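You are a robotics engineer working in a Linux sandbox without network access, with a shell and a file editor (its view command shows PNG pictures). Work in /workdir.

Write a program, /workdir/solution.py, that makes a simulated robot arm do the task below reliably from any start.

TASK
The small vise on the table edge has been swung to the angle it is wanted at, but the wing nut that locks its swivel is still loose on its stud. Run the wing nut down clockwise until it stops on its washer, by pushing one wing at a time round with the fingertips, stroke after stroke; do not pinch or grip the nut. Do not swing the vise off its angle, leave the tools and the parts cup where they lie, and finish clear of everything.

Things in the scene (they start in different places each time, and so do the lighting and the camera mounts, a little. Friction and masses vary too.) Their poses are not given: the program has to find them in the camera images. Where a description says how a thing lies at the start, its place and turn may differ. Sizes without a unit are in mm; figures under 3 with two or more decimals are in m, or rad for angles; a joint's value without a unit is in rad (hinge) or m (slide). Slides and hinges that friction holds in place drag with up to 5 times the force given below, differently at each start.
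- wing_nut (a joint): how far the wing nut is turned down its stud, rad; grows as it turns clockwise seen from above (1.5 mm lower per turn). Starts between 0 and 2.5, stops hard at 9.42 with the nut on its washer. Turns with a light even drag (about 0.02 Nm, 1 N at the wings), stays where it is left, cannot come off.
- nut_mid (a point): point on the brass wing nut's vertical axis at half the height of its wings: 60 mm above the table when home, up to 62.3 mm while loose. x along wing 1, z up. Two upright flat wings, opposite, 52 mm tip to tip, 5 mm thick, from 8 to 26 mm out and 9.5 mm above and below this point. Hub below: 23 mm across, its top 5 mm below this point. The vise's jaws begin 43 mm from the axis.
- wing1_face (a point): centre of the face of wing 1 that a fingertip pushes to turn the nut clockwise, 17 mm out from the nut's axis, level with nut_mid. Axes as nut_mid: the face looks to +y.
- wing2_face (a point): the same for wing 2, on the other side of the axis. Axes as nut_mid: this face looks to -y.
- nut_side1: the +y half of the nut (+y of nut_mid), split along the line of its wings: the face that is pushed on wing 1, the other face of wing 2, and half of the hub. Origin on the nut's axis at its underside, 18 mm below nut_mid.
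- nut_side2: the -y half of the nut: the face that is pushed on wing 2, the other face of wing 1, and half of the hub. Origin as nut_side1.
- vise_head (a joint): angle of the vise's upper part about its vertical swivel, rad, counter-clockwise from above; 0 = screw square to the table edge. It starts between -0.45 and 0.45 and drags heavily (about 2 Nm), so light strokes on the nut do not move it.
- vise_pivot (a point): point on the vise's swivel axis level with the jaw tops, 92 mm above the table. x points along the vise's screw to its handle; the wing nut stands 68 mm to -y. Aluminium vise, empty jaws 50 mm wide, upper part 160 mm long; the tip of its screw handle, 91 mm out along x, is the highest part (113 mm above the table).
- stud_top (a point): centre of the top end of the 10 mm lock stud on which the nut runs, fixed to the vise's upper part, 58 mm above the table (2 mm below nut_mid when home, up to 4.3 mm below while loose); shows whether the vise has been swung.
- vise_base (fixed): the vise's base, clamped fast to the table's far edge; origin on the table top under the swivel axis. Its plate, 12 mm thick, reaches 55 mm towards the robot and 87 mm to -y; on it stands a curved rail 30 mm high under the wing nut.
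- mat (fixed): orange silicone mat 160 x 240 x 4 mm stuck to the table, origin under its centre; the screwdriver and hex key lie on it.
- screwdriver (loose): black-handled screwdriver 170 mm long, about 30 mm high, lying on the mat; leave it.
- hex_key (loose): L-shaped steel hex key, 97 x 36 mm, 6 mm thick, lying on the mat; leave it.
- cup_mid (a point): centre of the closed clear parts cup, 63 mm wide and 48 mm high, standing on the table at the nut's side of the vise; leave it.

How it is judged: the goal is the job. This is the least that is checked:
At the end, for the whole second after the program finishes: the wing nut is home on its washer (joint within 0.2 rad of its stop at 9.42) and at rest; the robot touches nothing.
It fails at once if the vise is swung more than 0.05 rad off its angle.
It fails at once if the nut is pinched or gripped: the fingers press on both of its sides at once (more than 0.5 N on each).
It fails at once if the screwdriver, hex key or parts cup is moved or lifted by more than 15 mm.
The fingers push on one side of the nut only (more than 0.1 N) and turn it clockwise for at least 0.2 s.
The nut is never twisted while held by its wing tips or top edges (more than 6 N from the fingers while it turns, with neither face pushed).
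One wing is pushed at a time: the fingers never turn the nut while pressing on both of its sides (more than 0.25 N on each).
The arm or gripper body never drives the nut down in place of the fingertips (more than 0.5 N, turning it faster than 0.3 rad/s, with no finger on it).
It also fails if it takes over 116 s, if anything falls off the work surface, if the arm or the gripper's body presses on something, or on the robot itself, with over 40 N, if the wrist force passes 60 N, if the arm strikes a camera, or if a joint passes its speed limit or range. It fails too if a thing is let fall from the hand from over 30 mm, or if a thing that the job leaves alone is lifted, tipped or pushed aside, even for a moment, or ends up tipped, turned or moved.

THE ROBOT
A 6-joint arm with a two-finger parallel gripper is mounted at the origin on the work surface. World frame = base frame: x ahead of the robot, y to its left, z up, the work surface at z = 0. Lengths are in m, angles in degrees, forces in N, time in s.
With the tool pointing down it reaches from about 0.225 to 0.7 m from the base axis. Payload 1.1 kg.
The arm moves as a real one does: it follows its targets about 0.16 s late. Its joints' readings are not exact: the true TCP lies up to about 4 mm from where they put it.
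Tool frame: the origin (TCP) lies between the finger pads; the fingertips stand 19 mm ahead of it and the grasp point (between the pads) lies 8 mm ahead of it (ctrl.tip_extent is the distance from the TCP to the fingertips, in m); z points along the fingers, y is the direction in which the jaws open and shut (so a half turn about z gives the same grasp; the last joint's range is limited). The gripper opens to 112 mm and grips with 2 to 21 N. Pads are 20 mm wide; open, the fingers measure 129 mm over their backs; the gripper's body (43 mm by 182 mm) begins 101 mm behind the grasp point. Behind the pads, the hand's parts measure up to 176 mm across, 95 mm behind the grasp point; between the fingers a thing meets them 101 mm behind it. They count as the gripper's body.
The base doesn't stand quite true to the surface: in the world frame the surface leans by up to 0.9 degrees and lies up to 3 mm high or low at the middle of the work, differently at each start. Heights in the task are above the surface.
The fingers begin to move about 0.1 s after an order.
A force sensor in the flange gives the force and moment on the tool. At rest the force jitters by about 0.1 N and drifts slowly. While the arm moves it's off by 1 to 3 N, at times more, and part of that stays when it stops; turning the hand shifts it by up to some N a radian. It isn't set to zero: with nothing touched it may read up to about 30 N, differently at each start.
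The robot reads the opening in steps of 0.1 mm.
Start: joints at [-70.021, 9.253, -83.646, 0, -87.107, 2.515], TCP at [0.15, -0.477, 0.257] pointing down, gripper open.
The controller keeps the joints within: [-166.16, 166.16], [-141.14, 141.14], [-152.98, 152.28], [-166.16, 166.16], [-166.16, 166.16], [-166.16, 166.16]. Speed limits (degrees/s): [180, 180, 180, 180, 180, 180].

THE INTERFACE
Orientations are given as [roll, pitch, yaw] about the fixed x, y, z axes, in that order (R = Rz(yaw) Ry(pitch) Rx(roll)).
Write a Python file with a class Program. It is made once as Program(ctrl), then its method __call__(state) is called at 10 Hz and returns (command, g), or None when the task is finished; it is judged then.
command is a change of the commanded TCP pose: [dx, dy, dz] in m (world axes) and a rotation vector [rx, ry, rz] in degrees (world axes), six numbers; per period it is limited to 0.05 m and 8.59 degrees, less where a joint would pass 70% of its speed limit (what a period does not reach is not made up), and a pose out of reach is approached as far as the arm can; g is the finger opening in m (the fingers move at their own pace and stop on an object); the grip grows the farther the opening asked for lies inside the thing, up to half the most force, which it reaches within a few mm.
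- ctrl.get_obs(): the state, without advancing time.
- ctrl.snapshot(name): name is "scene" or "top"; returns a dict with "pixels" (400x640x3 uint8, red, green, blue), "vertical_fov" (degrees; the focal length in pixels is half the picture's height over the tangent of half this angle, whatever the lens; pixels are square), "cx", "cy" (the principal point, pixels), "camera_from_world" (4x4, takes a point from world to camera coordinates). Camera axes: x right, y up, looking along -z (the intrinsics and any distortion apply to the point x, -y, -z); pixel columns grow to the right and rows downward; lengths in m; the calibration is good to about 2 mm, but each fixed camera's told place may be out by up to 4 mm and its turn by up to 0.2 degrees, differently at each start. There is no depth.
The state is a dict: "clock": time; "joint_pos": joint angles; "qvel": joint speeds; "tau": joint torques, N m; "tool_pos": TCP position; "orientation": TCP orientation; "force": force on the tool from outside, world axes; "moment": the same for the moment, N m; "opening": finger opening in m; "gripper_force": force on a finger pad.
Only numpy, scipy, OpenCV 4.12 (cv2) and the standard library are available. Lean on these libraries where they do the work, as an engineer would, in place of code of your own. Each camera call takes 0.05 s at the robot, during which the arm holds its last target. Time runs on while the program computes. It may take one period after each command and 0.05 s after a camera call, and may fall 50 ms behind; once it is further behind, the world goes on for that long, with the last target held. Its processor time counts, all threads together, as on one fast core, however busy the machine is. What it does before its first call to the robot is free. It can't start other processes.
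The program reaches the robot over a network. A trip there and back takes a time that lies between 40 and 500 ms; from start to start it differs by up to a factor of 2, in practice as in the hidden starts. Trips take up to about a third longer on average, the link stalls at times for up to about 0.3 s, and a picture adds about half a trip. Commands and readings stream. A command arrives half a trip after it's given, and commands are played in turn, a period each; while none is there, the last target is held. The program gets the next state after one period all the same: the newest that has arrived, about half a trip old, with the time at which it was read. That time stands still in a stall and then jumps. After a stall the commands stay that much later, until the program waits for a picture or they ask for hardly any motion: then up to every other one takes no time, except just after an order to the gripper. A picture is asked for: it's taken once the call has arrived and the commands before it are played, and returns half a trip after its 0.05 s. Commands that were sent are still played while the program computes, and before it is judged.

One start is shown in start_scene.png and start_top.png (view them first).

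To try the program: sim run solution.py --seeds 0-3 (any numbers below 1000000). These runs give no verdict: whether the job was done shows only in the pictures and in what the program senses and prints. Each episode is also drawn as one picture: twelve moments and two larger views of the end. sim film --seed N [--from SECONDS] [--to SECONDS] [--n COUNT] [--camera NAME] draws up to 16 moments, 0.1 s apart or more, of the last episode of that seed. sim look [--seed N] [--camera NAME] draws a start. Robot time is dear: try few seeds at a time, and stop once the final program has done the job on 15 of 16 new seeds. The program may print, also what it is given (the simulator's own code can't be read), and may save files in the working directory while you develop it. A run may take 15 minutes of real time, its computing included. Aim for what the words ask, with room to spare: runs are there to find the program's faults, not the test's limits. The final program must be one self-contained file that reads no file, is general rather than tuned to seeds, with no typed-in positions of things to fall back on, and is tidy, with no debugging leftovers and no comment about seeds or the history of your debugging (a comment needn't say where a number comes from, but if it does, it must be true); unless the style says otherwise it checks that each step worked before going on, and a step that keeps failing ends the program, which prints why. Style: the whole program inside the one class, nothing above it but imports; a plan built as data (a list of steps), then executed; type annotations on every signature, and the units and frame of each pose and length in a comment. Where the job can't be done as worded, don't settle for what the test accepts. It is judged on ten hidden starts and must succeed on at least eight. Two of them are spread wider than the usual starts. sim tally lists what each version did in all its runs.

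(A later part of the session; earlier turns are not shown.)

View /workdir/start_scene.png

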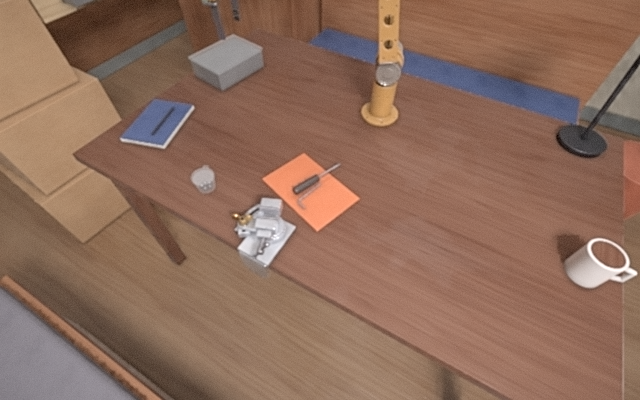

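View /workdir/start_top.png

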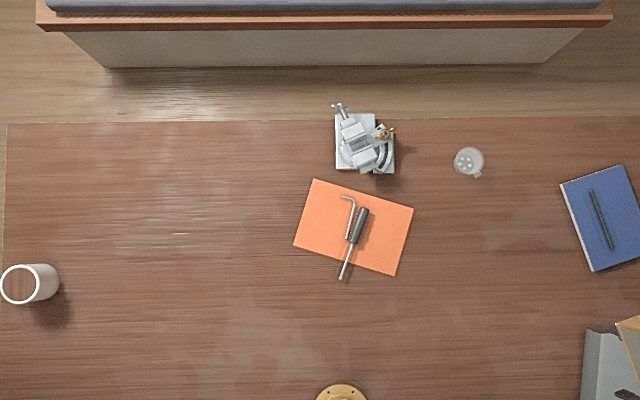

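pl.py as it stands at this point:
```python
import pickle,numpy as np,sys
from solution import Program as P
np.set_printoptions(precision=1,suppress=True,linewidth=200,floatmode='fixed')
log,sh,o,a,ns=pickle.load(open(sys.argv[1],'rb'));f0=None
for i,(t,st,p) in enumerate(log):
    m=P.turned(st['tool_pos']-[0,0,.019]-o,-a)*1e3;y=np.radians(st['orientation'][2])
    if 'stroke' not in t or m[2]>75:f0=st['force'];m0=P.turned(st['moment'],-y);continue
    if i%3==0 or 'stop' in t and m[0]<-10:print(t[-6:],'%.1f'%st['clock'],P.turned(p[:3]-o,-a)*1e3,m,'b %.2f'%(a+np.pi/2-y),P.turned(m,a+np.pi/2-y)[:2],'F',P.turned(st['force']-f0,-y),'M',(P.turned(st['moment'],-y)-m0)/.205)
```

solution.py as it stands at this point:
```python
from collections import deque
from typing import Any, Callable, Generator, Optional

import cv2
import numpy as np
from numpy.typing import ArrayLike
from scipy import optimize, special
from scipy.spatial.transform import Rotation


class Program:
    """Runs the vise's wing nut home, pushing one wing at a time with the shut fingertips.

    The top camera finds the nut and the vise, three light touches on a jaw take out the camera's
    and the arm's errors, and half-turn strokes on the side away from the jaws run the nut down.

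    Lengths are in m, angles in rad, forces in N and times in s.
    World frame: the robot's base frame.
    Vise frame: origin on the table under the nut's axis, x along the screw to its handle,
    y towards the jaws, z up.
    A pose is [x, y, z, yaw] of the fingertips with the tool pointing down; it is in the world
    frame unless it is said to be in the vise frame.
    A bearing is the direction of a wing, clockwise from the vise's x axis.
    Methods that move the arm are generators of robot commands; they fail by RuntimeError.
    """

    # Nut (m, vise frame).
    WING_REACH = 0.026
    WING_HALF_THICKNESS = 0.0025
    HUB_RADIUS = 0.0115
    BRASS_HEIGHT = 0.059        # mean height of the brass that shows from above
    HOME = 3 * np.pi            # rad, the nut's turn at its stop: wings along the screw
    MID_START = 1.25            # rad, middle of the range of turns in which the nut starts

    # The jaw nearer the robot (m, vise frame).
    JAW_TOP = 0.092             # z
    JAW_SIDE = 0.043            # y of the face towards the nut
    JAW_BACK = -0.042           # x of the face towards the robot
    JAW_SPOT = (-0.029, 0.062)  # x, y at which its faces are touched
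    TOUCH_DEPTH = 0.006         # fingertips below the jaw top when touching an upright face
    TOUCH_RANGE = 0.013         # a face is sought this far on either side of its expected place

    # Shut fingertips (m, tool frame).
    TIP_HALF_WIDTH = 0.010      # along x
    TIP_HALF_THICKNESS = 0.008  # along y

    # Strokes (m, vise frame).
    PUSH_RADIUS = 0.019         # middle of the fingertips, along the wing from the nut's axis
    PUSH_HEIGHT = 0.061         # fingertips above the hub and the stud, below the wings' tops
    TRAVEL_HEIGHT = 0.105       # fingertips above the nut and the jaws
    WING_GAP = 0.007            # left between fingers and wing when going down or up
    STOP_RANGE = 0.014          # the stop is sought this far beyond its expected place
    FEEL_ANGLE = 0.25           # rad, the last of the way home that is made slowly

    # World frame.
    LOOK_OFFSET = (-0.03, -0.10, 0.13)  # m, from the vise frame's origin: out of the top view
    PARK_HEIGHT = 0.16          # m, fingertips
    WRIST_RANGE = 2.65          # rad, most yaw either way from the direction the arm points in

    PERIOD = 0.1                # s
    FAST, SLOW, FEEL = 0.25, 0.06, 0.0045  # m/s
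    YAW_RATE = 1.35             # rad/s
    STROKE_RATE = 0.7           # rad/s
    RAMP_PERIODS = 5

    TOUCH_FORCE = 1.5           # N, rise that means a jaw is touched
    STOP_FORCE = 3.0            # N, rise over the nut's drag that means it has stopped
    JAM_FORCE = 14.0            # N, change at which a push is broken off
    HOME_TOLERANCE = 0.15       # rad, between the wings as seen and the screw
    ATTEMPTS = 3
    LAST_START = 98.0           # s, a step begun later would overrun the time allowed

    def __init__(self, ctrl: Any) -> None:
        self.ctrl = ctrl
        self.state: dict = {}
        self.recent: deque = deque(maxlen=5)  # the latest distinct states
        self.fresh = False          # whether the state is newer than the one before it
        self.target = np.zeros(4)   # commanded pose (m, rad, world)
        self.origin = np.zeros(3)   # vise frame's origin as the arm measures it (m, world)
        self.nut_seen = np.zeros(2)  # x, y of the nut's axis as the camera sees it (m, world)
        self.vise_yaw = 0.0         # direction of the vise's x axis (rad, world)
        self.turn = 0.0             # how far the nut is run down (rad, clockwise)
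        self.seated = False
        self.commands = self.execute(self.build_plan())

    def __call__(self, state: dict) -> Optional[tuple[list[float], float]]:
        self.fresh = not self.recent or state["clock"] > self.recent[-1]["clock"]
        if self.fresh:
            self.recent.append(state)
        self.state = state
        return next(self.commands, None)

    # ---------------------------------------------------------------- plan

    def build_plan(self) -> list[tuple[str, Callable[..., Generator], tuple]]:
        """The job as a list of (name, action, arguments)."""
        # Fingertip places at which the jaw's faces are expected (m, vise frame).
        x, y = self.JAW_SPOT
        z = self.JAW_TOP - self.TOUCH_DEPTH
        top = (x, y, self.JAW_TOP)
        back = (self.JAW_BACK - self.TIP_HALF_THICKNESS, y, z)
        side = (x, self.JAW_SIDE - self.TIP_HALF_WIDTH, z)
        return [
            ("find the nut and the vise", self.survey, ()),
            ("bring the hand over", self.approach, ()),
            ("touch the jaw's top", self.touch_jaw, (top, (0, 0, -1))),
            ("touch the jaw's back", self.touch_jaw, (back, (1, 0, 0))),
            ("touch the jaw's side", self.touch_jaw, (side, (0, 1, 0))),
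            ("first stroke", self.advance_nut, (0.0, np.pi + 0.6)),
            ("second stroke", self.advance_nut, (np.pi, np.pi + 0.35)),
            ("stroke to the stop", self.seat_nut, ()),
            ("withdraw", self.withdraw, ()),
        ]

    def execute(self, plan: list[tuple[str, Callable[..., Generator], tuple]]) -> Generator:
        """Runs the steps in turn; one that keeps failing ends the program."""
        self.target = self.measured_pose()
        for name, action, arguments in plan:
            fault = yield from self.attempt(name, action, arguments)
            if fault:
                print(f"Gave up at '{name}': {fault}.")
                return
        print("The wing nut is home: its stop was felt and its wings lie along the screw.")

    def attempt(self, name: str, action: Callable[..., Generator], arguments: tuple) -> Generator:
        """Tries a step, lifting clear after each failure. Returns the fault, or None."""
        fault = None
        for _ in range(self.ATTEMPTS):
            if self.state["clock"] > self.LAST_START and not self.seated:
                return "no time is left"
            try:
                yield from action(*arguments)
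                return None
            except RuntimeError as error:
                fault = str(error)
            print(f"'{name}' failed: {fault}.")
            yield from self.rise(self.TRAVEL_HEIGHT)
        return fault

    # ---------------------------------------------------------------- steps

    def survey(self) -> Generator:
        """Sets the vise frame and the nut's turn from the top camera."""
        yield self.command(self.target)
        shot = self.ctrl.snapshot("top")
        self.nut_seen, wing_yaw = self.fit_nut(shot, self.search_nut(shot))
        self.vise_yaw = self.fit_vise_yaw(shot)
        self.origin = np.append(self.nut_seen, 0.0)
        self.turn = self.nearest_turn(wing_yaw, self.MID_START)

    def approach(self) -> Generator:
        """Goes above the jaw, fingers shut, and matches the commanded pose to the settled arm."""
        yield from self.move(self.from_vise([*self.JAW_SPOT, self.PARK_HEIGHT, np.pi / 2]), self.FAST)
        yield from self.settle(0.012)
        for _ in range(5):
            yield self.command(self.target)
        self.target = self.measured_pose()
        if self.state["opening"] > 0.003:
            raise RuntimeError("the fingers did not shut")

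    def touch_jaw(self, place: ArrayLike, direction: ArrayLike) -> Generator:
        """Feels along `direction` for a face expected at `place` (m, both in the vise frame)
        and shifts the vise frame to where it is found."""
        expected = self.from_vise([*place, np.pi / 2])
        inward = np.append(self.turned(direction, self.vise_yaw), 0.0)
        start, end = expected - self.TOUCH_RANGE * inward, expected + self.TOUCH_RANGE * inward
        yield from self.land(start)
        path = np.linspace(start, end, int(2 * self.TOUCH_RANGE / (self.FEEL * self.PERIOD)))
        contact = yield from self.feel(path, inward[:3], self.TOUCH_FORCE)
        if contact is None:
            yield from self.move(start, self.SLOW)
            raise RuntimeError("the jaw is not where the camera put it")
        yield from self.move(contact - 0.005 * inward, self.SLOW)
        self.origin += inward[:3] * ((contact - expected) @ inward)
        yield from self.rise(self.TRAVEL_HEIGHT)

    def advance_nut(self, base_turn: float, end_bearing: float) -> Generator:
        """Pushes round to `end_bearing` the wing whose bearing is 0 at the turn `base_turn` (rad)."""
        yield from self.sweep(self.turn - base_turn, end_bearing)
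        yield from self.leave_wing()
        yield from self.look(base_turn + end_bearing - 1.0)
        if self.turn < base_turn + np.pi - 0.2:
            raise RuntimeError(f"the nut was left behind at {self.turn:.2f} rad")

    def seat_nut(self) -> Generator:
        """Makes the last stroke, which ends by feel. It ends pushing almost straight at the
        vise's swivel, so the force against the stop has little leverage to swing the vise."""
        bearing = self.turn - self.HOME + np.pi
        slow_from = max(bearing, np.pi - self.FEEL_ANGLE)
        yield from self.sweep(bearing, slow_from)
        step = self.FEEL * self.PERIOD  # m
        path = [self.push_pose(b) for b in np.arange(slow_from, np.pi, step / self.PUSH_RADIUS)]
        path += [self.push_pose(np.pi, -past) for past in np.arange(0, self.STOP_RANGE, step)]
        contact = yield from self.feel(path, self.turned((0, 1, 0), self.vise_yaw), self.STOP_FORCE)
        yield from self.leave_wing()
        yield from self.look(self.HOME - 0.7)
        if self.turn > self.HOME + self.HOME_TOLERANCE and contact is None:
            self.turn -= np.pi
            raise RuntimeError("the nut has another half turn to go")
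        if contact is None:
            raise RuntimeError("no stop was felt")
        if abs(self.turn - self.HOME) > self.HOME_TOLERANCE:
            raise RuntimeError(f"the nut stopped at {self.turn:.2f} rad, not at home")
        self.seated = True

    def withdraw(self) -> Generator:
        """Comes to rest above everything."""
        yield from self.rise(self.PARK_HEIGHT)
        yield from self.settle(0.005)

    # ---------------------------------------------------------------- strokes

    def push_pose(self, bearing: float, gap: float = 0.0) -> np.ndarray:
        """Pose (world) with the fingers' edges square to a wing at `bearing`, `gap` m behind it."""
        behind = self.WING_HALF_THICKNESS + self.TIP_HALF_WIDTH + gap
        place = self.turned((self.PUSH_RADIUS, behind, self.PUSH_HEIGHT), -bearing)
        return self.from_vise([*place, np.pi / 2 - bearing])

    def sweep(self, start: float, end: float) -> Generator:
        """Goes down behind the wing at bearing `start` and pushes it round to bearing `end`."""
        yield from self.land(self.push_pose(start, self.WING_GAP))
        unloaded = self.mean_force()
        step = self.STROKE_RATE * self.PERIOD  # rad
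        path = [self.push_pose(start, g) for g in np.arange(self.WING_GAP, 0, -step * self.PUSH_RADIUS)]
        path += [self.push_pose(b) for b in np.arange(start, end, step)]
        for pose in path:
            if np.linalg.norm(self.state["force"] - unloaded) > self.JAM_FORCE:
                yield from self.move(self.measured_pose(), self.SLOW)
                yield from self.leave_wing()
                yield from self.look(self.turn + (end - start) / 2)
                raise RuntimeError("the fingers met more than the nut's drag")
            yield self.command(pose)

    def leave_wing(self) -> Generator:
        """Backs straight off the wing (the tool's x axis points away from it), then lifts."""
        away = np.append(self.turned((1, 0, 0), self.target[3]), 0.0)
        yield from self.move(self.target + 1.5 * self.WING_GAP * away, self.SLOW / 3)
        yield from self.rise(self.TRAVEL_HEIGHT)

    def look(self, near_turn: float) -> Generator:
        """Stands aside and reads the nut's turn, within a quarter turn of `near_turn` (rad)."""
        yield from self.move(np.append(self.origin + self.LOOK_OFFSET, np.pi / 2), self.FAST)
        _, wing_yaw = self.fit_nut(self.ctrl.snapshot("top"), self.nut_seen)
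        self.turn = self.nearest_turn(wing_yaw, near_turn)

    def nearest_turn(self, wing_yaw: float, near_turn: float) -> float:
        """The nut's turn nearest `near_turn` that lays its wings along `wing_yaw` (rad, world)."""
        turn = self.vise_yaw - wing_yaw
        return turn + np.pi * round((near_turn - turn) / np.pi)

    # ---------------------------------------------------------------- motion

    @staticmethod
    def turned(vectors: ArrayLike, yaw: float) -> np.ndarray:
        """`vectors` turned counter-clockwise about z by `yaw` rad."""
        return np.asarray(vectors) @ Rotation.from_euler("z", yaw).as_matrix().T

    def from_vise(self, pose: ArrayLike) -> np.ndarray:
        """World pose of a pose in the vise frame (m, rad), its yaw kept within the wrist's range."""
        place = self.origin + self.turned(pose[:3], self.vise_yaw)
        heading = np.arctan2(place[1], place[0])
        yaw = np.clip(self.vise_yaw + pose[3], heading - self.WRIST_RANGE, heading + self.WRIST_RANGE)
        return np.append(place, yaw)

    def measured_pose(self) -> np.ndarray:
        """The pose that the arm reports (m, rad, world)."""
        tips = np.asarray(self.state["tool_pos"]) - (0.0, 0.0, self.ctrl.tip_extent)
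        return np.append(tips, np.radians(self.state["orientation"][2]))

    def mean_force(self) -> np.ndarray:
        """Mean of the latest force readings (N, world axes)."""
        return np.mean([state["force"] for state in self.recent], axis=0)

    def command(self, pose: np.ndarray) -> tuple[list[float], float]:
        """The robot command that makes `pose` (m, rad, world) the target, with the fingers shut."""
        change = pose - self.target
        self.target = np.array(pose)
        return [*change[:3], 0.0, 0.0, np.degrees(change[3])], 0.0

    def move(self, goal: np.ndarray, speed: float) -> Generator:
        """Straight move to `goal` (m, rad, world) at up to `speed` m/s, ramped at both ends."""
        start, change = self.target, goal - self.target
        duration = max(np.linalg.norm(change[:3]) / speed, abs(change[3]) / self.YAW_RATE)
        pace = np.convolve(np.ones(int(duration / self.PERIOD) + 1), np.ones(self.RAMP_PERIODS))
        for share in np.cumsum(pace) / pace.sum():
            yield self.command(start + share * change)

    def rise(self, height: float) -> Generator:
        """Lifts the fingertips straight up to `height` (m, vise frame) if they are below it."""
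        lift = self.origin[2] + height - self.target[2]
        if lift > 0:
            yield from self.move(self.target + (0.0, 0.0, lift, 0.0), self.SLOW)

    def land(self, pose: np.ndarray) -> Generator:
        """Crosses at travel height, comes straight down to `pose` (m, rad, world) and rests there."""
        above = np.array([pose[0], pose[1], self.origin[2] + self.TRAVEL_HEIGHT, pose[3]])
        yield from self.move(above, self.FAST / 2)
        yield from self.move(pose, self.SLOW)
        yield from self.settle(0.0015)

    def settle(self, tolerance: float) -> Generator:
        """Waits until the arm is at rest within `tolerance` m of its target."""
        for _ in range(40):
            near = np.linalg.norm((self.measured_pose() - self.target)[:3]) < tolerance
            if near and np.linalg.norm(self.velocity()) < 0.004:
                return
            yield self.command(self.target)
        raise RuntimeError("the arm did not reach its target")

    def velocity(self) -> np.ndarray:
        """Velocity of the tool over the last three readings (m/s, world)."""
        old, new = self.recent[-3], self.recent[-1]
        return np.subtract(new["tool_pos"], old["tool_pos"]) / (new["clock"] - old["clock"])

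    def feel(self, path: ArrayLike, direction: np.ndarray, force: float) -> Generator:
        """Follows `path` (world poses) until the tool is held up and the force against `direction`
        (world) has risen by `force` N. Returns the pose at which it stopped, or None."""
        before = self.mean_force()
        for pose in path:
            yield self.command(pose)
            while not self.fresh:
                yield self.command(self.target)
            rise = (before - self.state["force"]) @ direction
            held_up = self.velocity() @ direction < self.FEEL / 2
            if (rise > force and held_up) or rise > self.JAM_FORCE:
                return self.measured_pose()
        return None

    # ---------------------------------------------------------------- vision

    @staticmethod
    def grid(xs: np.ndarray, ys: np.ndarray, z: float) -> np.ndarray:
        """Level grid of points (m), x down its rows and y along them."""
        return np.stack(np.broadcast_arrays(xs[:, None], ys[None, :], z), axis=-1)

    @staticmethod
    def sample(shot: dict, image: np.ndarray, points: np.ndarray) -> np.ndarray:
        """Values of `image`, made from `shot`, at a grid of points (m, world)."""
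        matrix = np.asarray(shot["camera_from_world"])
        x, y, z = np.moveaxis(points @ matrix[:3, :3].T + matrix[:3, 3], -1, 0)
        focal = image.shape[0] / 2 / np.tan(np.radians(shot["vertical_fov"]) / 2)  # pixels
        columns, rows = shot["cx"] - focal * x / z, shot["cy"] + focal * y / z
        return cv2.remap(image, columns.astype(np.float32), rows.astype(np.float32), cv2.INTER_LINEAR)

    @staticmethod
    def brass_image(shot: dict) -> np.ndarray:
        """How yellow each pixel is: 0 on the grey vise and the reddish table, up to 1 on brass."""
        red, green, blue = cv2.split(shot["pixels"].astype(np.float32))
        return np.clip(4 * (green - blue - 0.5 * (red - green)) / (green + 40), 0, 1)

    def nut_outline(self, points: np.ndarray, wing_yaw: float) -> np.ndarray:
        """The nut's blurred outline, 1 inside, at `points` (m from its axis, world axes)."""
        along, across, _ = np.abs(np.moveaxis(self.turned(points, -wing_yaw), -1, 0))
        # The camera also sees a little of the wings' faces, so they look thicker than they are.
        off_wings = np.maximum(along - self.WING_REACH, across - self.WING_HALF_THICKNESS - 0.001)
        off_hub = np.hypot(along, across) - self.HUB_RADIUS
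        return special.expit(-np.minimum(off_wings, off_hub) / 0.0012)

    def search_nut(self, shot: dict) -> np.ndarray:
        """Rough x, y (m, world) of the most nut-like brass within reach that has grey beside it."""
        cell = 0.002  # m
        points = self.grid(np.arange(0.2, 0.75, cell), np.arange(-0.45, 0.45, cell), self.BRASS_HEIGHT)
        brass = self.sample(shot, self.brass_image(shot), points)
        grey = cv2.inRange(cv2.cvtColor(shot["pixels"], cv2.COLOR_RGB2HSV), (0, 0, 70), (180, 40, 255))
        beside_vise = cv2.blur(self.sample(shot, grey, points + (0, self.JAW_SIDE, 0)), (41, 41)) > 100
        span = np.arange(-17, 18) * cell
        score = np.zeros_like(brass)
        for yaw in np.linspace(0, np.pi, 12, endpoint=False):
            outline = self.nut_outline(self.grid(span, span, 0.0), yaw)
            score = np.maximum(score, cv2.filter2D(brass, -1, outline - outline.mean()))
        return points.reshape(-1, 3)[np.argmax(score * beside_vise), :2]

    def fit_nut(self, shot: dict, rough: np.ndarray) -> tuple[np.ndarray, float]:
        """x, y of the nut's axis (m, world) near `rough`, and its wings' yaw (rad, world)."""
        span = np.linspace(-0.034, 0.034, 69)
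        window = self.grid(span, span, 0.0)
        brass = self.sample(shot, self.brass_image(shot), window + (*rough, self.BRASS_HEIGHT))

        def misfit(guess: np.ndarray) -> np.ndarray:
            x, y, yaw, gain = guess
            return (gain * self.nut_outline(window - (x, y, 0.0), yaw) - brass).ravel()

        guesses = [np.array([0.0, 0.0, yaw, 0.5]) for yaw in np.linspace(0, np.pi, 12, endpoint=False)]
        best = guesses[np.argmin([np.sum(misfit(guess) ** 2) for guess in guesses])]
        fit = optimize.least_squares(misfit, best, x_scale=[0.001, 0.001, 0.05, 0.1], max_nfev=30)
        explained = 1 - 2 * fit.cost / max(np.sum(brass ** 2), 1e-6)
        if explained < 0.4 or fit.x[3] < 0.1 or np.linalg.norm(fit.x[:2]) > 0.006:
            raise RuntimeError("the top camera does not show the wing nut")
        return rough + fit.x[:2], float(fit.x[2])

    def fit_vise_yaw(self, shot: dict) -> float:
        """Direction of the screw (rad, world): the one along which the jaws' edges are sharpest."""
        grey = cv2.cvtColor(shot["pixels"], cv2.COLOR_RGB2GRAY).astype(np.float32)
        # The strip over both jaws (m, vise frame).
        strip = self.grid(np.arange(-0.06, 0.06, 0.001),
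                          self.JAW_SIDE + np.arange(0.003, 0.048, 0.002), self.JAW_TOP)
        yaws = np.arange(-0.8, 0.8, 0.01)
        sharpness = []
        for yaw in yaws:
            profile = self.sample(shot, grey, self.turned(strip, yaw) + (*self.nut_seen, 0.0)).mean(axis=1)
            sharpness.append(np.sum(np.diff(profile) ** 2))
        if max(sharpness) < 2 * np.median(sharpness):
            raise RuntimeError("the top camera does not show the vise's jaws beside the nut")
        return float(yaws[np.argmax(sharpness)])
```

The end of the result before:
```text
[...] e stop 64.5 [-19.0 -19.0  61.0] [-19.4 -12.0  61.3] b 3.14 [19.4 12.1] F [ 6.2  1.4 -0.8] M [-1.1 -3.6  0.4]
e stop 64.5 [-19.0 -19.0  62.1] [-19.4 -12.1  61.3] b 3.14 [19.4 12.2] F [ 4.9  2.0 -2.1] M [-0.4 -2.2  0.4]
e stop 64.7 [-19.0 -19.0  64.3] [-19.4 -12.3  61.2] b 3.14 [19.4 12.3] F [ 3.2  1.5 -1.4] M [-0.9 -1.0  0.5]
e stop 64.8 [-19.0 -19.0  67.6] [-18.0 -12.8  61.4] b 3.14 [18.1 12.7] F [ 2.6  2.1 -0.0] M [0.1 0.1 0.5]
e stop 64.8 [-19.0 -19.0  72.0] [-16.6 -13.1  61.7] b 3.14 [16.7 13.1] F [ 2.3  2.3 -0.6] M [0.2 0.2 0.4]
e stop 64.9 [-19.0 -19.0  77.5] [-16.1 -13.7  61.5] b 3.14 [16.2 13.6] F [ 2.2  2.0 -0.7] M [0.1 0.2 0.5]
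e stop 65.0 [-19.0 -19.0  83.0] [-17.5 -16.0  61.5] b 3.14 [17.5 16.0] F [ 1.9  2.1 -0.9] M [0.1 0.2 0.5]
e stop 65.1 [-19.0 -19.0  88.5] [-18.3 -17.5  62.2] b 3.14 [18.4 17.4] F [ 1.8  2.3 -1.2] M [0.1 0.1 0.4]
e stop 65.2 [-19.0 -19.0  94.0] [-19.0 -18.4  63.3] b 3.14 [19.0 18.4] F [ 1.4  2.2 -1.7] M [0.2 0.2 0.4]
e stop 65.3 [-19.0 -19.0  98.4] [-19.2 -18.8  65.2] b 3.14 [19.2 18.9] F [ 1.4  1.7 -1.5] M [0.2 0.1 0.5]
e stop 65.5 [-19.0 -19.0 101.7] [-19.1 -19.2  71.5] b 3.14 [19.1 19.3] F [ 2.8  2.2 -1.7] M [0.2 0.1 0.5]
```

```bash
cd /workdir; sed -i 's/PUSH_HEIGHT = 0.061/PUSH_HEIGHT = 0.062/' solution.py; cat solution.py tail.py > dev.py; sim run dev.py --seeds 3-6
cat > an.py <<'E'
import pickle,numpy as np,sys,glob,os
from solution import Program as P
np.set_printoptions(precision=1,suppress=True,linewidth=200,floatmode='fixed')
for f in sorted(glob.glob('data/r_*'),key=os.path.getmtime)[-int(sys.argv[1]):]:
    log,sh,o,a,ns=pickle.load(open(f,'rb'));print(f,(o-[*ns,0])*1e3,ns*1e3,'j6 %.0f'%max(abs(s['joint_pos'][5]) for _,s,_ in log))
    for name in ('first stroke','second stroke','stroke to'):
        R=[]
        for t,st,p in log:
            if not t.startswith(name):continue
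            m=P.turned(st['tool_pos']-[0,0,.019]-o,-a)*1e3;y=np.radians(st['orientation'][2]);b=a+np.pi/2-y
            if m[2]<95:R.append([b,*P.turned(m,b),*P.turned(st['moment'],-y)[:2]/.205,st['force'][2]])
        R=np.array(R)
        if not len(R):continue
        R[:,4:]-=R[:3,4:].mean(0);c=np.hypot(R[:,4],R[:,5])>.6;i=np.argmax(c);c=R[:,5]<-.5
        print('   b0 %.2f first gap %.1f..%.1f z %.1f| r %.1f..%.1f z %.1f..%.1f| push med %.1f max %.1f side %.1f Fz %.1f'%(R[i,0],R[i-1,2],R[i,2],R[i,3],R[c,1].min(),R[c,1].max(),R[c,3].min(),R[c,3].max(),-np.median(R[c,5]),-R[:,5].min(),abs(R[:,4]).max(),R[:,6].max()))
E
python3 an.py 5
```

```text
seed 3: ran (76.85 s, 0.12 s of it while the program computed)
  peaks (forces smoothed over 0.04 s; joint_speed as a share of its limit): {'wrist_N': 10.52, 'joint_speed': 0.46}
  printed:
     28.4 touch the jaw's side off [-1.8  6.5 -2.4] yaw -0.36 turn 1.09
     41.7 first stroke off [-1.8  6.5 -2.4] yaw -0.36 turn 3.34
     56.6 second stroke off [-1.8  6.5 -2.4] yaw -0.36 turn 6.40
       stop at [-19.5 -12.3  61.8]
       moved [-1.6  2.3] vise -0.36
     72.5 stroke to the stop off [-1.8  6.5 -2.4] yaw -0.36 turn 9.36
    The wing nut is home: its stop was felt and its wings lie along the screw.
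    /workdir/data/r_0.03946.pkl
seed 4: ran (75.69 s, 0.1 s of it while the program computed)
  peaks (forces smoothed over 0.04 s; joint_speed as a share of its limit): {'wrist_N': 9.45, 'joint_speed': 0.45}
  printed:
     27.6 touch the jaw's side off [1.2 4.  1. ] yaw 0.10 turn 0.96
     40.7 first stroke off [1.2 4.  1. ] yaw 0.10 turn 3.43
     55.3 second stroke off [1.2 4.  1. ] yaw 0.10 turn 6.41
       stop at [-19.  -12.3  62. ]
       moved [-2.5  1.2] vise 0.10
     71.4 stroke to the stop off [1.2 4.  1. ] yaw 0.10 turn 9.42
    The wing nut is home: its stop was felt and its wings lie along the screw.
    /workdir/data/r_0.03569.pkl
seed 5: ran (76.42 s, 0.12 s of it while the program computed)
  peaks (forces smoothed over 0.04 s; joint_speed as a share of its limit): {'wrist_N': 8.71, 'joint_speed': 0.45}
  printed:
     27.6 touch the jaw's side off [-1.   4.8 -1.5] yaw -0.40 turn 0.99
     41.1 first stroke off [-1.   4.8 -1.5] yaw -0.40 turn 3.51
     55.7 second stroke off [-1.   4.8 -1.5] yaw -0.40 turn 6.32
       stop at [-19.4 -11.9  61.9]
       moved [-0.3  1.1] vise -0.40
     72.3 stroke to the stop off [-1.   4.8 -1.5] yaw -0.40 turn 9.38
    The wing nut is home: its stop was felt and its wings lie along the screw.
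    /workdir/data/r_0.03154.pkl
seed 6: ran (76.51 s, 0.11 s of it while the program computed)
  peaks (forces smoothed over 0.04 s; joint_speed as a share of its limit): {'wrist_N': 9.82, 'joint_speed': 0.45}
  printed:
     28.2 touch the jaw's side off [-0.5  6.6  0.2] yaw -0.26 turn 1.44
     41.2 first stroke off [-0.5  6.6  0.2] yaw -0.26 turn 3.52
     56.0 second stroke off [-0.5  6.6  0.2] yaw -0.26 turn 6.31
       stop at [-18.5 -12.7  62.1]
       moved [-0.5  1.5] vise -0.25
     72.2 stroke to the stop off [-0.5  6.6  0.2] yaw -0.26 turn 9.38
    The wing nut is home: its stop was felt and its wings lie along the screw.
    /workdir/data/r_0.01463.pkl
seed 3 drawn, picture: /workdir/pics/film_10_3.png
seed 4 drawn, picture: /workdir/pics/film_10_4.png
seed 5 drawn, picture: /workdir/pics/film_10_5.png
seed 6 drawn, picture: /workdir/pics/film_10_6.png
4 run
data/r_0.01469.pkl [-6.6  1.3 -2.3] [595.2 -87.9] j6 110
   b0 1.81 first gap 17.5..15.9 z 59.3| r 18.3..20.5 z 59.3..62.3| push med 1.2 max 2.1 side 1.3 Fz 2.0
   b0 0.26 first gap 15.7..14.8 z 60.6| r 16.4..20.7 z 59.0..60.6| push med 1.8 max 3.0 side 2.7 Fz 1.4
   b0 0.10 first gap 14.9..14.0 z 60.3| r 16.3..20.6 z 59.3..61.3| push med 1.9 max 5.4 side 2.5 Fz 0.7
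data/r_0.01463.pkl [-0.5  6.6  0.2] [566.5 -22.1] j6 137
Traceback (most recent call last):
  File "/workdir/an.py", line 15, in <module>
    print('   b0 %.2f first gap %.1f..%.1f z %.1f| r %.1f..%.1f z %.1f..%.1f| push med %.1f max %.1f side %.1f Fz %.1f'%(R[i,0],R[i-1,2],R[i,2],R[i,3],R[c,1].min(),R[c,1].max(),R[c,3].min(),R[c,3].max(),-np.median(R[c,5]),-R[:,5].min(),abs(R[:,4]).max(),R[:,6].max()))
                                                                                                                                                       ~~~~~~~~~~^^
ValueError: zero-size array to reduction operation minimum which has no identity
```

```bash
cd /workdir; sed -i 's/>.6;i=/>.35;i=/; s/c=R\[:,5\]<-.5/c=R[:,5]<.3*R[:,5].min()/' an.py; python3 an.py 5; python3 pl.py data/r_0.01463.pkl
```

View /workdir/pics/film_10_6.png

```text
data/r_0.01469.pkl [-6.6  1.3 -2.3] [595.2 -87.9] j6 110
   b0 1.81 first gap 17.5..15.9 z 59.3| r 18.3..20.5 z 59.3..62.3| push med 1.2 max 2.1 side 1.3 Fz 2.0
   b0 0.26 first gap 15.7..14.8 z 60.6| r 16.4..19.1 z 59.5..60.6| push med 2.2 max 3.0 side 2.7 Fz 1.4
   b0 0.10 first gap 14.9..14.0 z 60.3| r 16.3..19.4 z 59.6..61.3| push med 2.2 max 5.4 side 2.5 Fz 0.7
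data/r_0.01463.pkl [-0.5  6.6  0.2] [566.5 -22.1] j6 137
   b0 1.44 first gap 29.4..20.4 z 89.6| r 18.8..19.5 z 61.7..61.7| push med 0.2 max 0.5 side 2.5 Fz 1.2
   b0 0.38 first gap 14.3..13.3 z 61.3| r 16.8..19.2 z 61.3..62.4| push med 0.5 max 1.1 side 2.9 Fz 0.4
   b0 0.15 first gap 12.4..13.1 z 60.7| r 18.5..18.6 z 62.1..62.1| push med 3.9 max 4.5 side 2.2 Fz 0.3
data/r_0.03569.pkl [1.2 4.0 1.0] [588.8 -46.6] j6 113
   b0 0.96 first gap 28.4..20.5 z 91.7| r 15.4..17.7 z 62.0..63.2| push med 0.9 max 1.4 side 2.0 Fz 1.1
   b0 0.29 first gap 14.5..12.8 z 60.7| r 15.1..19.0 z 60.6..61.5| push med 0.9 max 1.3 side 2.1 Fz 0.6
   b0 0.18 first gap 14.5..13.4 z 61.1| r 19.0..19.1 z 62.0..62.0| push med 6.0 max 7.6 side 2.7 Fz 0.3
data/r_0.03154.pkl [-1.0  4.8 -1.5] [556.9  17.3] j6 152
   b0 0.00 first gap 22.9..30.3 z 88.8| r 18.2..21.2 z 60.0..91.7| push med 5.1 max 6.9 side 6.3 Fz 2.2
   b0 0.36 first gap 14.6..13.8 z 61.1| r 17.8..20.6 z 61.2..91.8| push med 6.0 max 7.0 side 6.0 Fz 0.8
   b0 0.07 first gap 13.3..12.4 z 61.7| r 17.3..20.9 z 61.6..94.3| push med 7.5 max 13.7 side 4.3 Fz 2.3
data/r_0.03946.pkl [-1.8  6.5 -2.4] [559.6 -99.0] j6 134
   b0 1.09 first gap 16.3..15.9 z 60.0| r 18.4..21.3 z 60.0..63.6| push med 2.2 max 3.4 side 1.7 Fz 2.4
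   b0 0.22 first gap 13.1..12.8 z 61.5| r 16.6..20.2 z 61.3..63.1| push med 2.4 max 3.2 side 2.0 Fz 1.2
   b0 0.12 first gap 14.0..13.1 z 60.9| r 16.6..19.5 z 61.0..63.0| push med 3.0 max 6.1 side 2.0 Fz 1.1
stroke 31.1 [ 21.9 -16.2  62.0] [ 22.0 -15.2  73.2] b 1.44 [18.1 19.7] F [-0.0 -0.7 -0.9] M [-0.1 -0.0 -0.0]
stroke 31.4 [ 21.9 -16.2  62.0] [ 22.0 -15.8  64.3] b 1.44 [18.6 19.7] F [-0.1  0.0 -0.7] M [-0.0  0.0  0.0]
stroke 31.7 [ 21.9 -16.2  62.0] [ 22.2 -16.2  62.2] b 1.44 [19.0 19.8] F [-0.4 -0.1 -0.5] M [ 0.0  0.1 -0.0]
stroke 32.0 [ 17.9 -16.8  62.0] [ 22.2 -16.2  62.1] b 1.44 [19.0 19.8] F [-0.6 -0.1 -0.5] M [-0.0  0.1 -0.1]
stroke 32.4 [ 14.9 -17.2  62.0] [ 22.0 -16.3  61.8] b 1.44 [19.0 19.6] F [-0.4 -0.1  0.1] M [ 0.0  0.0 -0.1]
stroke 32.6 [ 11.0 -19.9  62.0] [ 18.9 -17.0  60.0] b 1.44 [19.4 16.5] F [-0.1  0.1 -0.4] M [-0.0  0.1 -0.0]
stroke 33.0 [  6.6 -21.8  62.0] [ 17.4 -17.3  61.7] b 1.44 [19.5 15.0] F [ 2.1  0.5 -2.1] M [-0.0 -1.9 -0.0]
stroke 33.2 [  2.0 -22.7  62.0] [ 14.1 -19.6  61.7] b 1.60 [19.2 14.7] F [ 2.2  1.0 -1.9] M [ 0.3 -2.0 -0.1]
stroke 33.5 [ -2.8 -22.6  62.0] [ 10.1 -21.5  61.8] b 1.79 [18.7 14.6] F [ 2.8  2.1 -2.2] M [ 0.1 -1.8  0.0]
stroke 33.8 [ -7.5 -21.5  62.0] [  6.7 -23.0  62.3] b 1.97 [18.6 15.1] F [ 3.0  3.5 -1.4] M [ 0.4 -1.4  0.1]
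stroke 34.1 [-11.8 -19.5  62.0] [  1.0 -24.6  62.7] b 2.22 [19.0 15.6] F [ 2.2  4.0 -1.0] M [-0.2 -0.6  0.4]
stroke 34.4 [-15.6 -16.6  62.0] [ -3.1 -24.9  62.8] b 2.41 [19.0 16.4] F [ 1.7  5.0 -0.7] M [-0.5 -0.5  0.5]
stroke 34.7 [-18.7 -13.0  62.0] [ -6.7 -23.9  62.8] b 2.57 [18.5 16.6] F [ 1.2  5.0 -0.4] M [-0.8 -0.6  0.9]
stroke 35.0 [-21.0  -8.8  62.0] [-11.9 -21.3  62.7] b 2.83 [18.0 16.5] F [ 1.7  5.4 -0.1] M [-1.5 -0.9  1.2]
stroke 35.4 [-22.3  -4.2  62.0] [-16.1 -17.8  62.7] b 3.05 [17.6 16.3] F [ 0.4  6.5 -0.4] M [-1.6 -1.0  1.5]
stroke 35.6 [-22.9  -1.4  62.0] [-19.1 -14.1  62.7] b 3.26 [17.4 16.2] F [ 0.4  6.9 -0.1] M [-1.7 -1.3  2.0]
stroke 35.9 [-24.5  -4.1  62.0] [-21.5 -10.1  62.6] b 3.46 [17.2 16.3] F [-1.0  7.6 -0.5] M [-1.6 -1.5  2.2]
stroke 36.2 [-27.0  -8.3  62.0] [-22.8  -6.0  62.6] b 3.64 [17.2 16.1] F [-1.6  6.6  0.3] M [-2.2 -1.8  2.5]
stroke 36.4 [-28.1 -10.1  62.0] [-22.9  -4.7  62.5] b 3.67 [17.4 15.7] F [-1.7  7.2 -0.1] M [-2.0 -1.9  2.5]
stroke 36.8 [-28.1 -10.1  68.5] [-26.8  -3.0  61.9] b 3.67 [21.6 16.1] F [-3.1  6.8 -0.8] M [-2.3 -0.8  2.4]
stroke 37.1 [-28.1 -10.1  83.5] [-27.3  -7.0  62.0] b 3.67 [20.0 19.9] F [-2.6  6.6 -0.5] M [-2.1 -0.8  2.4]
stroke 37.4 [-28.1 -10.1  98.5] [-28.0 -10.1  63.0] b 3.68 [18.9 23.0] F [-2.6  7.0 -1.3] M [-2.1 -0.9  2.4]
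stroke 37.7 [-28.1 -10.1 105.0] [-29.0 -10.4  72.4] b 3.68 [19.6 23.8] F [-2.7  7.0 -1.4] M [-2.1 -0.9  2.5]
stroke 45.1 [24.9 11.1 62.0] [25.1 11.0 64.7] b 0.38 [19.3 19.5] F [0.0 0.1 0.5] M [-0.1 -0.0  0.0]
stroke 45.4 [24.9 11.1 62.0] [25.2 11.1 62.2] b 0.38 [19.3 19.6] F [ 0.2 -0.0  0.5] M [-0.1  0.0  0.1]
stroke 45.7 [23.9  8.6 62.0] [25.2 11.1 62.1] b 0.38 [19.3 19.6] F [ 0.3 -0.3  0.7] M [-0.1 -0.0  0.1]
stroke 46.0 [22.4  4.9 62.0] [25.2 11.1 62.1] b 0.38 [19.3 19.6] F [ 0.1 -0.2  0.5] M [-0.2 -0.1  0.1]
stroke 46.3 [22.7  1.5 62.0] [24.7 10.7 61.4] b 0.38 [19.0 19.0] F [ 0.0 -0.5  0.4] M [-0.1 -0.0  0.1]
stroke 46.6 [22.5 -3.3 62.0] [22.9  6.3 60.7] b 0.38 [19.0 14.3] F [0.1 0.2 0.2] M [-0.1 -0.0  0.0]
stroke 46.9 [21.3 -7.9 62.0] [23.1  5.0 61.5] b 0.42 [19.1 13.9] F [ 0.9  0.4 -0.5] M [ 0.6 -1.0  0.0]
stroke 47.2 [ 19.2 -12.2  62.0] [24.3  1.3 61.6] b 0.61 [19.2 14.9] F [ 1.0  1.7 -0.8] M [ 0.7 -0.7 -0.4]
stroke 47.5 [ 16.2 -15.9  62.0] [23.6 -4.7 61.6] b 0.86 [18.9 14.9] F [ 1.8  3.6 -0.8] M [ 0.6 -0.4 -0.6]
stroke 47.8 [ 12.6 -19.0  62.0] [22.4 -8.5 61.7] b 1.04 [18.7 14.9] F [ 2.6  2.9 -1.0] M [ 0.5 -0.3 -0.7]
stroke 47.9 [  8.3 -21.2  62.0] [ 21.3 -10.7  61.8] b 1.14 [18.5 15.0] F [ 2.1  3.2 -0.6] M [ 0.2 -0.1 -0.7]
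stroke 48.4 [  3.7 -22.4  62.0] [ 16.8 -16.4  62.1] b 1.48 [17.9 15.2] F [ 1.9  5.3 -0.7] M [ 0.2  0.3 -1.0]
stroke 48.6 [ -1.0 -22.7  62.0] [ 14.6 -18.1  62.1] b 1.60 [17.6 15.2] F [ 1.8  5.6 -0.9] M [ 0.1  0.2 -1.0]
stroke 49.0 [ -5.7 -22.0  62.0] [ 10.4 -20.4  62.3] b 1.82 [17.2 15.2] F [ 1.8  6.2 -0.7] M [ 0.1  0.1 -0.9]
stroke 49.3 [-10.2 -20.3  62.0] [  5.2 -22.0  62.5] b 2.07 [16.8 15.1] F [ 1.1  7.3 -0.4] M [-0.1  0.2 -0.7]
stroke 49.6 [-14.2 -17.8  62.0] [  1.4 -23.2  62.7] b 2.25 [17.3 15.6] F [0.1 6.8 0.2] M [-0.6  0.8 -0.5]
stroke 49.9 [-17.6 -14.4  62.0] [ -4.2 -25.2  62.7] b 2.51 [18.3 17.8] F [-0.7  6.8  0.5] M [-1.5  0.6 -0.2]
stroke 50.2 [-20.2 -10.4  62.0] [ -8.5 -23.7  62.7] b 2.70 [17.8 17.9] F [-1.9  6.0  0.5] M [-2.1  0.3  0.1]
stroke 50.5 [-21.9  -6.0  62.0] [-13.3 -20.8  62.6] b 2.93 [17.4 17.5] F [-3.3  6.8  1.1] M [-2.1  0.3  0.4]
stroke 50.8 [-22.6  -8.0  62.0] [-17.0 -17.3  62.6] b 3.14 [17.1 17.2] F [-3.5  6.5  0.6] M [-2.2  0.2  0.7]
stroke 51.1 [-24.1 -12.6  62.0] [-19.8 -13.5  62.5] b 3.33 [16.9 17.0] F [-4.5  5.1  1.0] M [-2.9 -0.2  1.1]
stroke 51.4 [-25.1 -15.6  62.0] [-21.2 -11.4  62.4] b 3.45 [16.7 17.3] F [-4.7  5.1  0.9] M [-2.8 -0.3  1.3]
stroke 51.7 [-25.2 -16.0  65.2] [-22.5 -11.0  62.0] b 3.46 [17.9 17.5] F [-5.6  5.6  0.3] M [-2.6  0.8  1.2]
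stroke 52.0 [-25.2 -16.0  78.1] [-25.4 -12.3  62.0] b 3.45 [20.4 19.5] F [-6.1  4.8  0.2] M [-2.6  0.8  1.1]
stroke 52.3 [-25.2 -16.0  94.2] [-25.7 -15.8  63.3] b 3.46 [19.6 23.0] F [-6.0  5.3 -0.0] M [-2.6  0.8  1.1]
stroke 52.6 [-25.2 -16.0 103.9] [-26.2 -16.2  68.6] b 3.46 [19.9 23.6] F [-5.7  5.0 -0.0] M [-2.6  0.7  1.2]
e stop 59.7 [19.4 19.1 62.0] [19.7 19.1 72.4] b 0.02 [19.3 19.6] F [ 0.1 -1.0 -0.1] M [-0.0  0.0  0.2]
e stop 60.0 [19.4 19.1 62.0] [19.7 19.0 63.4] b 0.02 [19.3 19.5] F [ 0.7 -1.4 -0.0] M [-0.1 -0.1  0.3]
e stop 60.2 [19.4 19.1 62.0] [19.8 19.1 62.2] b 0.02 [19.4 19.5] F [ 0.3 -1.0  0.4] M [-0.1  0.0  0.2]
e stop 60.6 [19.4 15.1 62.0] [19.8 19.0 62.1] b 0.02 [19.3 19.5] F [ 0.4 -1.0  0.4] M [-0.0 -0.0  0.3]
e stop 60.9 [19.3 12.1 62.0] [19.7 19.0 62.1] b 0.02 [19.3 19.5] F [ 0.4 -1.0  0.1] M [-0.0 -0.0  0.2]
e stop 61.2 [21.4  7.8 62.0] [19.4 16.3 61.0] b 0.02 [19.0 16.7] F [ 0.6 -1.1 -0.1] M [-0.0 -0.1  0.2]
e stop 61.5 [22.5  3.2 62.0] [19.5 12.2 60.6] b 0.04 [19.0 13.0] F [0.6 0.2 0.1] M [ 0.1 -0.1  0.1]
e stop 61.7 [22.7 -1.6 62.0] [20.8  9.7 60.7] b 0.18 [18.7 13.3] F [2.0 1.1 0.4] M [ 0.6 -0.9 -0.1]
e stop 62.1 [21.9 -6.3 62.0] [22.6  5.3 60.7] b 0.41 [18.7 13.8] F [ 2.0  1.5 -0.4] M [ 0.8 -0.6 -0.4]
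e stop 62.4 [ 20.1 -10.7  62.0] [24.0  1.2 60.8] b 0.61 [18.9 14.8] F [ 2.7  2.9 -0.7] M [ 1.2 -0.2 -0.9]
e stop 62.7 [ 17.4 -14.7  62.0] [23.7 -3.7 60.8] b 0.83 [18.7 15.0] F [ 3.3  3.6 -0.9] M [ 1.0  0.0 -1.0]
e stop 63.0 [ 13.9 -18.0  62.0] [22.3 -8.3 60.9] b 1.04 [18.4 15.0] F [ 2.3  4.6 -0.6] M [ 1.0  0.2 -1.1]
e stop 63.3 [  9.9 -20.5  62.0] [ 20.2 -12.2  61.0] b 1.24 [18.1 15.1] F [ 2.0  5.3 -0.8] M [ 0.7  0.5 -1.3]
e stop 63.6 [  5.4 -22.1  62.0] [ 17.1 -15.9  61.2] b 1.46 [17.8 15.1] F [ 1.6  6.3 -0.5] M [ 0.6  0.6 -1.4]
e stop 63.9 [  0.7 -22.7  62.0] [ 13.4 -18.8  61.4] b 1.67 [17.3 15.2] F [ 1.5  7.1 -0.3] M [ 0.5  0.5 -1.4]
e stop 64.2 [ -4.1 -22.4  62.0] [  9.2 -20.7  61.5] b 1.88 [16.9 15.1] F [ 1.0  7.6 -0.3] M [ 0.4  0.4 -1.4]
e stop 64.4 [ -8.7 -21.0  62.0] [  6.0 -21.7  61.6] b 2.03 [16.7 15.1] F [-0.3  7.7 -1.4] M [ 0.3  0.5 -1.3]
e stop 64.8 [-12.8 -18.8  62.0] [  0.3 -24.0  61.9] b 2.29 [17.8 16.2] F [-1.9  7.4  0.1] M [-0.5  1.2 -0.9]
 stop* 65.0 [-15.7 -16.4  62.0] [ -3.5 -25.4  61.9] b 2.47 [18.5 17.7] F [-1.9  7.7 -0.5] M [-1.0  1.2 -0.7]
 stop* 65.4 [-16.8 -15.3  62.0] [ -8.9 -23.6  61.8] b 2.72 [17.8 17.8] F [-2.4  7.3  0.6] M [-1.8  0.9 -0.3]
 stop* 65.5 [-17.2 -14.9  62.0] [-10.4 -22.7  61.8] b 2.79 [17.7 17.7] F [-3.2  6.8  0.3] M [-1.9  0.9 -0.1]
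 stop* 65.6 [-17.5 -14.5  62.0] [-11.5 -22.1  61.8] b 2.84 [17.6 17.6] F [-3.5  6.5  0.0] M [-1.8  0.8 -0.2]
 stop* 65.6 [-17.9 -14.1  62.0] [-12.4 -21.4  61.8] b 2.88 [17.5 17.5] F [-4.2  6.4 -0.1] M [-1.9  0.8 -0.1]
 stop* 65.7 [-18.2 -13.6  62.0] [-13.1 -20.9  61.8] b 2.91 [17.5 17.4] F [-3.8  6.8  0.3] M [-1.8  0.8 -0.1]
 stop* 65.9 [-18.5 -13.2  62.0] [-14.2 -19.6  61.8] b 2.95 [17.6 16.5] F [-4.0  6.3  0.6] M [-2.0  0.7  0.1]
 stop* 66.0 [-18.8 -12.7  62.0] [-14.9 -18.4  61.8] b 2.97 [17.8 15.5] F [-3.9  6.3 -0.2] M [-1.8  0.6  0.1]
 stop* 66.1 [-19.0 -12.5  62.0] [-15.8 -16.4  61.8] b 3.00 [18.0 14.0] F [-4.3  6.1 -0.4] M [-1.9  0.6  0.1]
 stop* 66.2 [-19.0 -12.0  62.0] [-16.3 -15.2  61.8] b 3.02 [18.0 13.2] F [-3.6  6.1 -0.5] M [-1.7  0.2  0.3]
 stop* 66.3 [-19.0 -11.6  62.0] [-16.7 -14.7  61.8] b 3.05 [18.0 13.1] F [-4.0  6.5 -0.6] M [-1.4  0.3  0.2]
 stop* 66.3 [-19.0 -11.2  62.0] [-16.9 -14.6  61.8] b 3.06 [18.0 13.1] F [-4.4  6.8 -0.8] M [-1.3  0.2  0.1]
 stop* 66.5 [-19.0 -10.7  62.0] [-17.6 -13.9  62.0] b 3.09 [18.3 13.0] F [-4.4  6.8 -0.9] M [-1.2  0.2  0.3]
 stop* 66.6 [-19.0 -10.3  62.0] [-18.0 -13.4  62.1] b 3.11 [18.4 12.9] F [-4.3  7.1 -0.5] M [-1.1  0.3  0.2]
 stop* 66.7 [-19.0  -9.8  62.0] [-18.3 -13.1  62.1] b 3.13 [18.5 12.8] F [-4.6  7.2 -0.9] M [-1.1  0.2  0.3]
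 stop* 66.8 [-19.0  -9.3  62.0] [-18.5 -12.8  62.1] b 3.14 [18.5 12.7] F [-4.6  7.0 -1.0] M [-1.2 -0.0  0.3]
 stop* 66.9 [-19.0  -8.9  62.0] [-18.5 -12.7  62.1] b 3.14 [18.5 12.7] F [-4.2  6.9 -0.9] M [-0.9 -0.5  0.2]
e stop 67.0 [-19.0  -9.2  62.0] [-18.5 -12.7  62.1] b 3.14 [18.5 12.7] F [-3.5  7.5 -0.9] M [-0.7 -1.2  0.2]
e stop 67.1 [-19.0  -9.9  62.0] [-18.5 -12.6  62.1] b 3.14 [18.5 12.7] F [-3.1  7.7 -1.0] M [-0.4 -1.8  0.1]
e stop 67.2 [-19.0 -11.0  62.0] [-18.6 -12.6  62.1] b 3.14 [18.5 12.6] F [-2.1  8.1 -1.1] M [-0.2 -2.5  0.1]
e stop 67.2 [-19.0 -12.4  62.0] [-18.6 -12.5  62.1] b 3.14 [18.5 12.6] F [-1.5  8.5 -1.0] M [ 0.0 -2.9  0.1]
e stop 67.4 [-19.0 -14.1  62.0] [-18.6 -12.5  62.1] b 3.14 [18.6 12.5] F [-0.6  8.8 -1.3] M [ 0.4 -4.1  0.1]
e stop 67.5 [-19.0 -15.9  62.0] [-18.6 -12.4  62.1] b 3.15 [18.6 12.5] F [-0.3  9.0 -1.3] M [ 0.6 -4.5  0.0]
e stop 67.6 [-19.0 -17.3  62.0] [-18.6 -12.4  62.1] b 3.15 [18.6 12.5] F [-0.4  8.8 -1.4] M [ 0.5 -4.4  0.1]
e stop 67.7 [-19.0 -18.4  62.0] [-18.6 -12.4  62.1] b 3.15 [18.6 12.5] F [-0.3  8.9 -1.4] M [ 0.6 -4.4  0.0]
e stop 67.8 [-19.0 -19.1  62.0] [-18.6 -12.4  62.1] b 3.14 [18.6 12.5] F [-0.3  8.9 -1.1] M [ 0.6 -4.5 -0.1]
e stop 67.8 [-19.0 -19.4  62.0] [-18.6 -12.5  62.1] b 3.14 [18.6 12.5] F [-1.3  8.7 -1.2] M [ 0.4 -3.7 -0.0]
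e stop 68.0 [-19.0 -19.4  63.1] [-18.5 -12.6  62.1] b 3.14 [18.5 12.6] F [-3.0  8.2 -0.7] M [ 0.1 -1.9  0.0]
e stop 68.1 [-19.0 -19.4  65.2] [-18.6 -12.7  62.1] b 3.14 [18.6 12.7] F [-4.3  8.2 -0.8] M [-0.2 -0.8  0.1]
e stop 68.1 [-19.0 -19.4  68.5] [-19.1 -12.9  62.2] b 3.14 [19.1 12.8] F [-5.6  6.9  0.2] M [-1.2  0.5  0.1]
e stop 68.2 [-19.0 -19.4  72.8] [-19.7 -13.0  62.2] b 3.14 [19.7 13.0] F [-5.8  6.5  0.6] M [-1.9  1.4  0.2]
e stop 68.4 [-19.0 -19.4  78.1] [-21.9 -14.3  61.8] b 3.14 [21.9 14.3] F [-5.8  5.2  0.0] M [-2.2  1.5  0.3]
e stop 68.4 [-19.0 -19.4  83.5] [-21.1 -14.5  61.8] b 3.14 [21.2 14.4] F [-6.1  5.6 -0.3] M [-2.1  1.5  0.2]
e stop 68.5 [-19.0 -19.4  88.9] [-20.7 -15.2  62.0] b 3.14 [20.8 15.1] F [-6.6  5.8 -0.8] M [-2.0  1.6  0.2]
e stop 68.5 [-19.0 -19.4  94.2] [-20.7 -15.2  62.0] b 3.14 [20.8 15.1] F [-6.6  5.8 -0.8] M [-2.0  1.6  0.2]
e stop 68.8 [-19.0 -19.4  98.5] [-20.9 -19.5  64.3] b 3.14 [20.9 19.5] F [-6.4  5.1 -0.2] M [-2.2  1.5  0.3]
e stop 68.9 [-19.0 -19.4 101.8] [-20.7 -19.8  66.9] b 3.14 [20.7 19.8] F [-6.3  5.7 -0.8] M [-2.1  1.5  0.3]
e stop 69.0 [-19.0 -19.4 103.9] [-19.7 -19.8  70.8] b 3.14 [19.7 19.8] F [-6.2  5.3 -0.5] M [-2.1  1.5  0.3]
e stop 69.0 [-19.0 -19.4 105.0] [-19.5 -19.7  72.2] b 3.14 [19.5 19.7] F [-6.0  5.2 -0.7] M [-2.1  1.5  0.3]
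```

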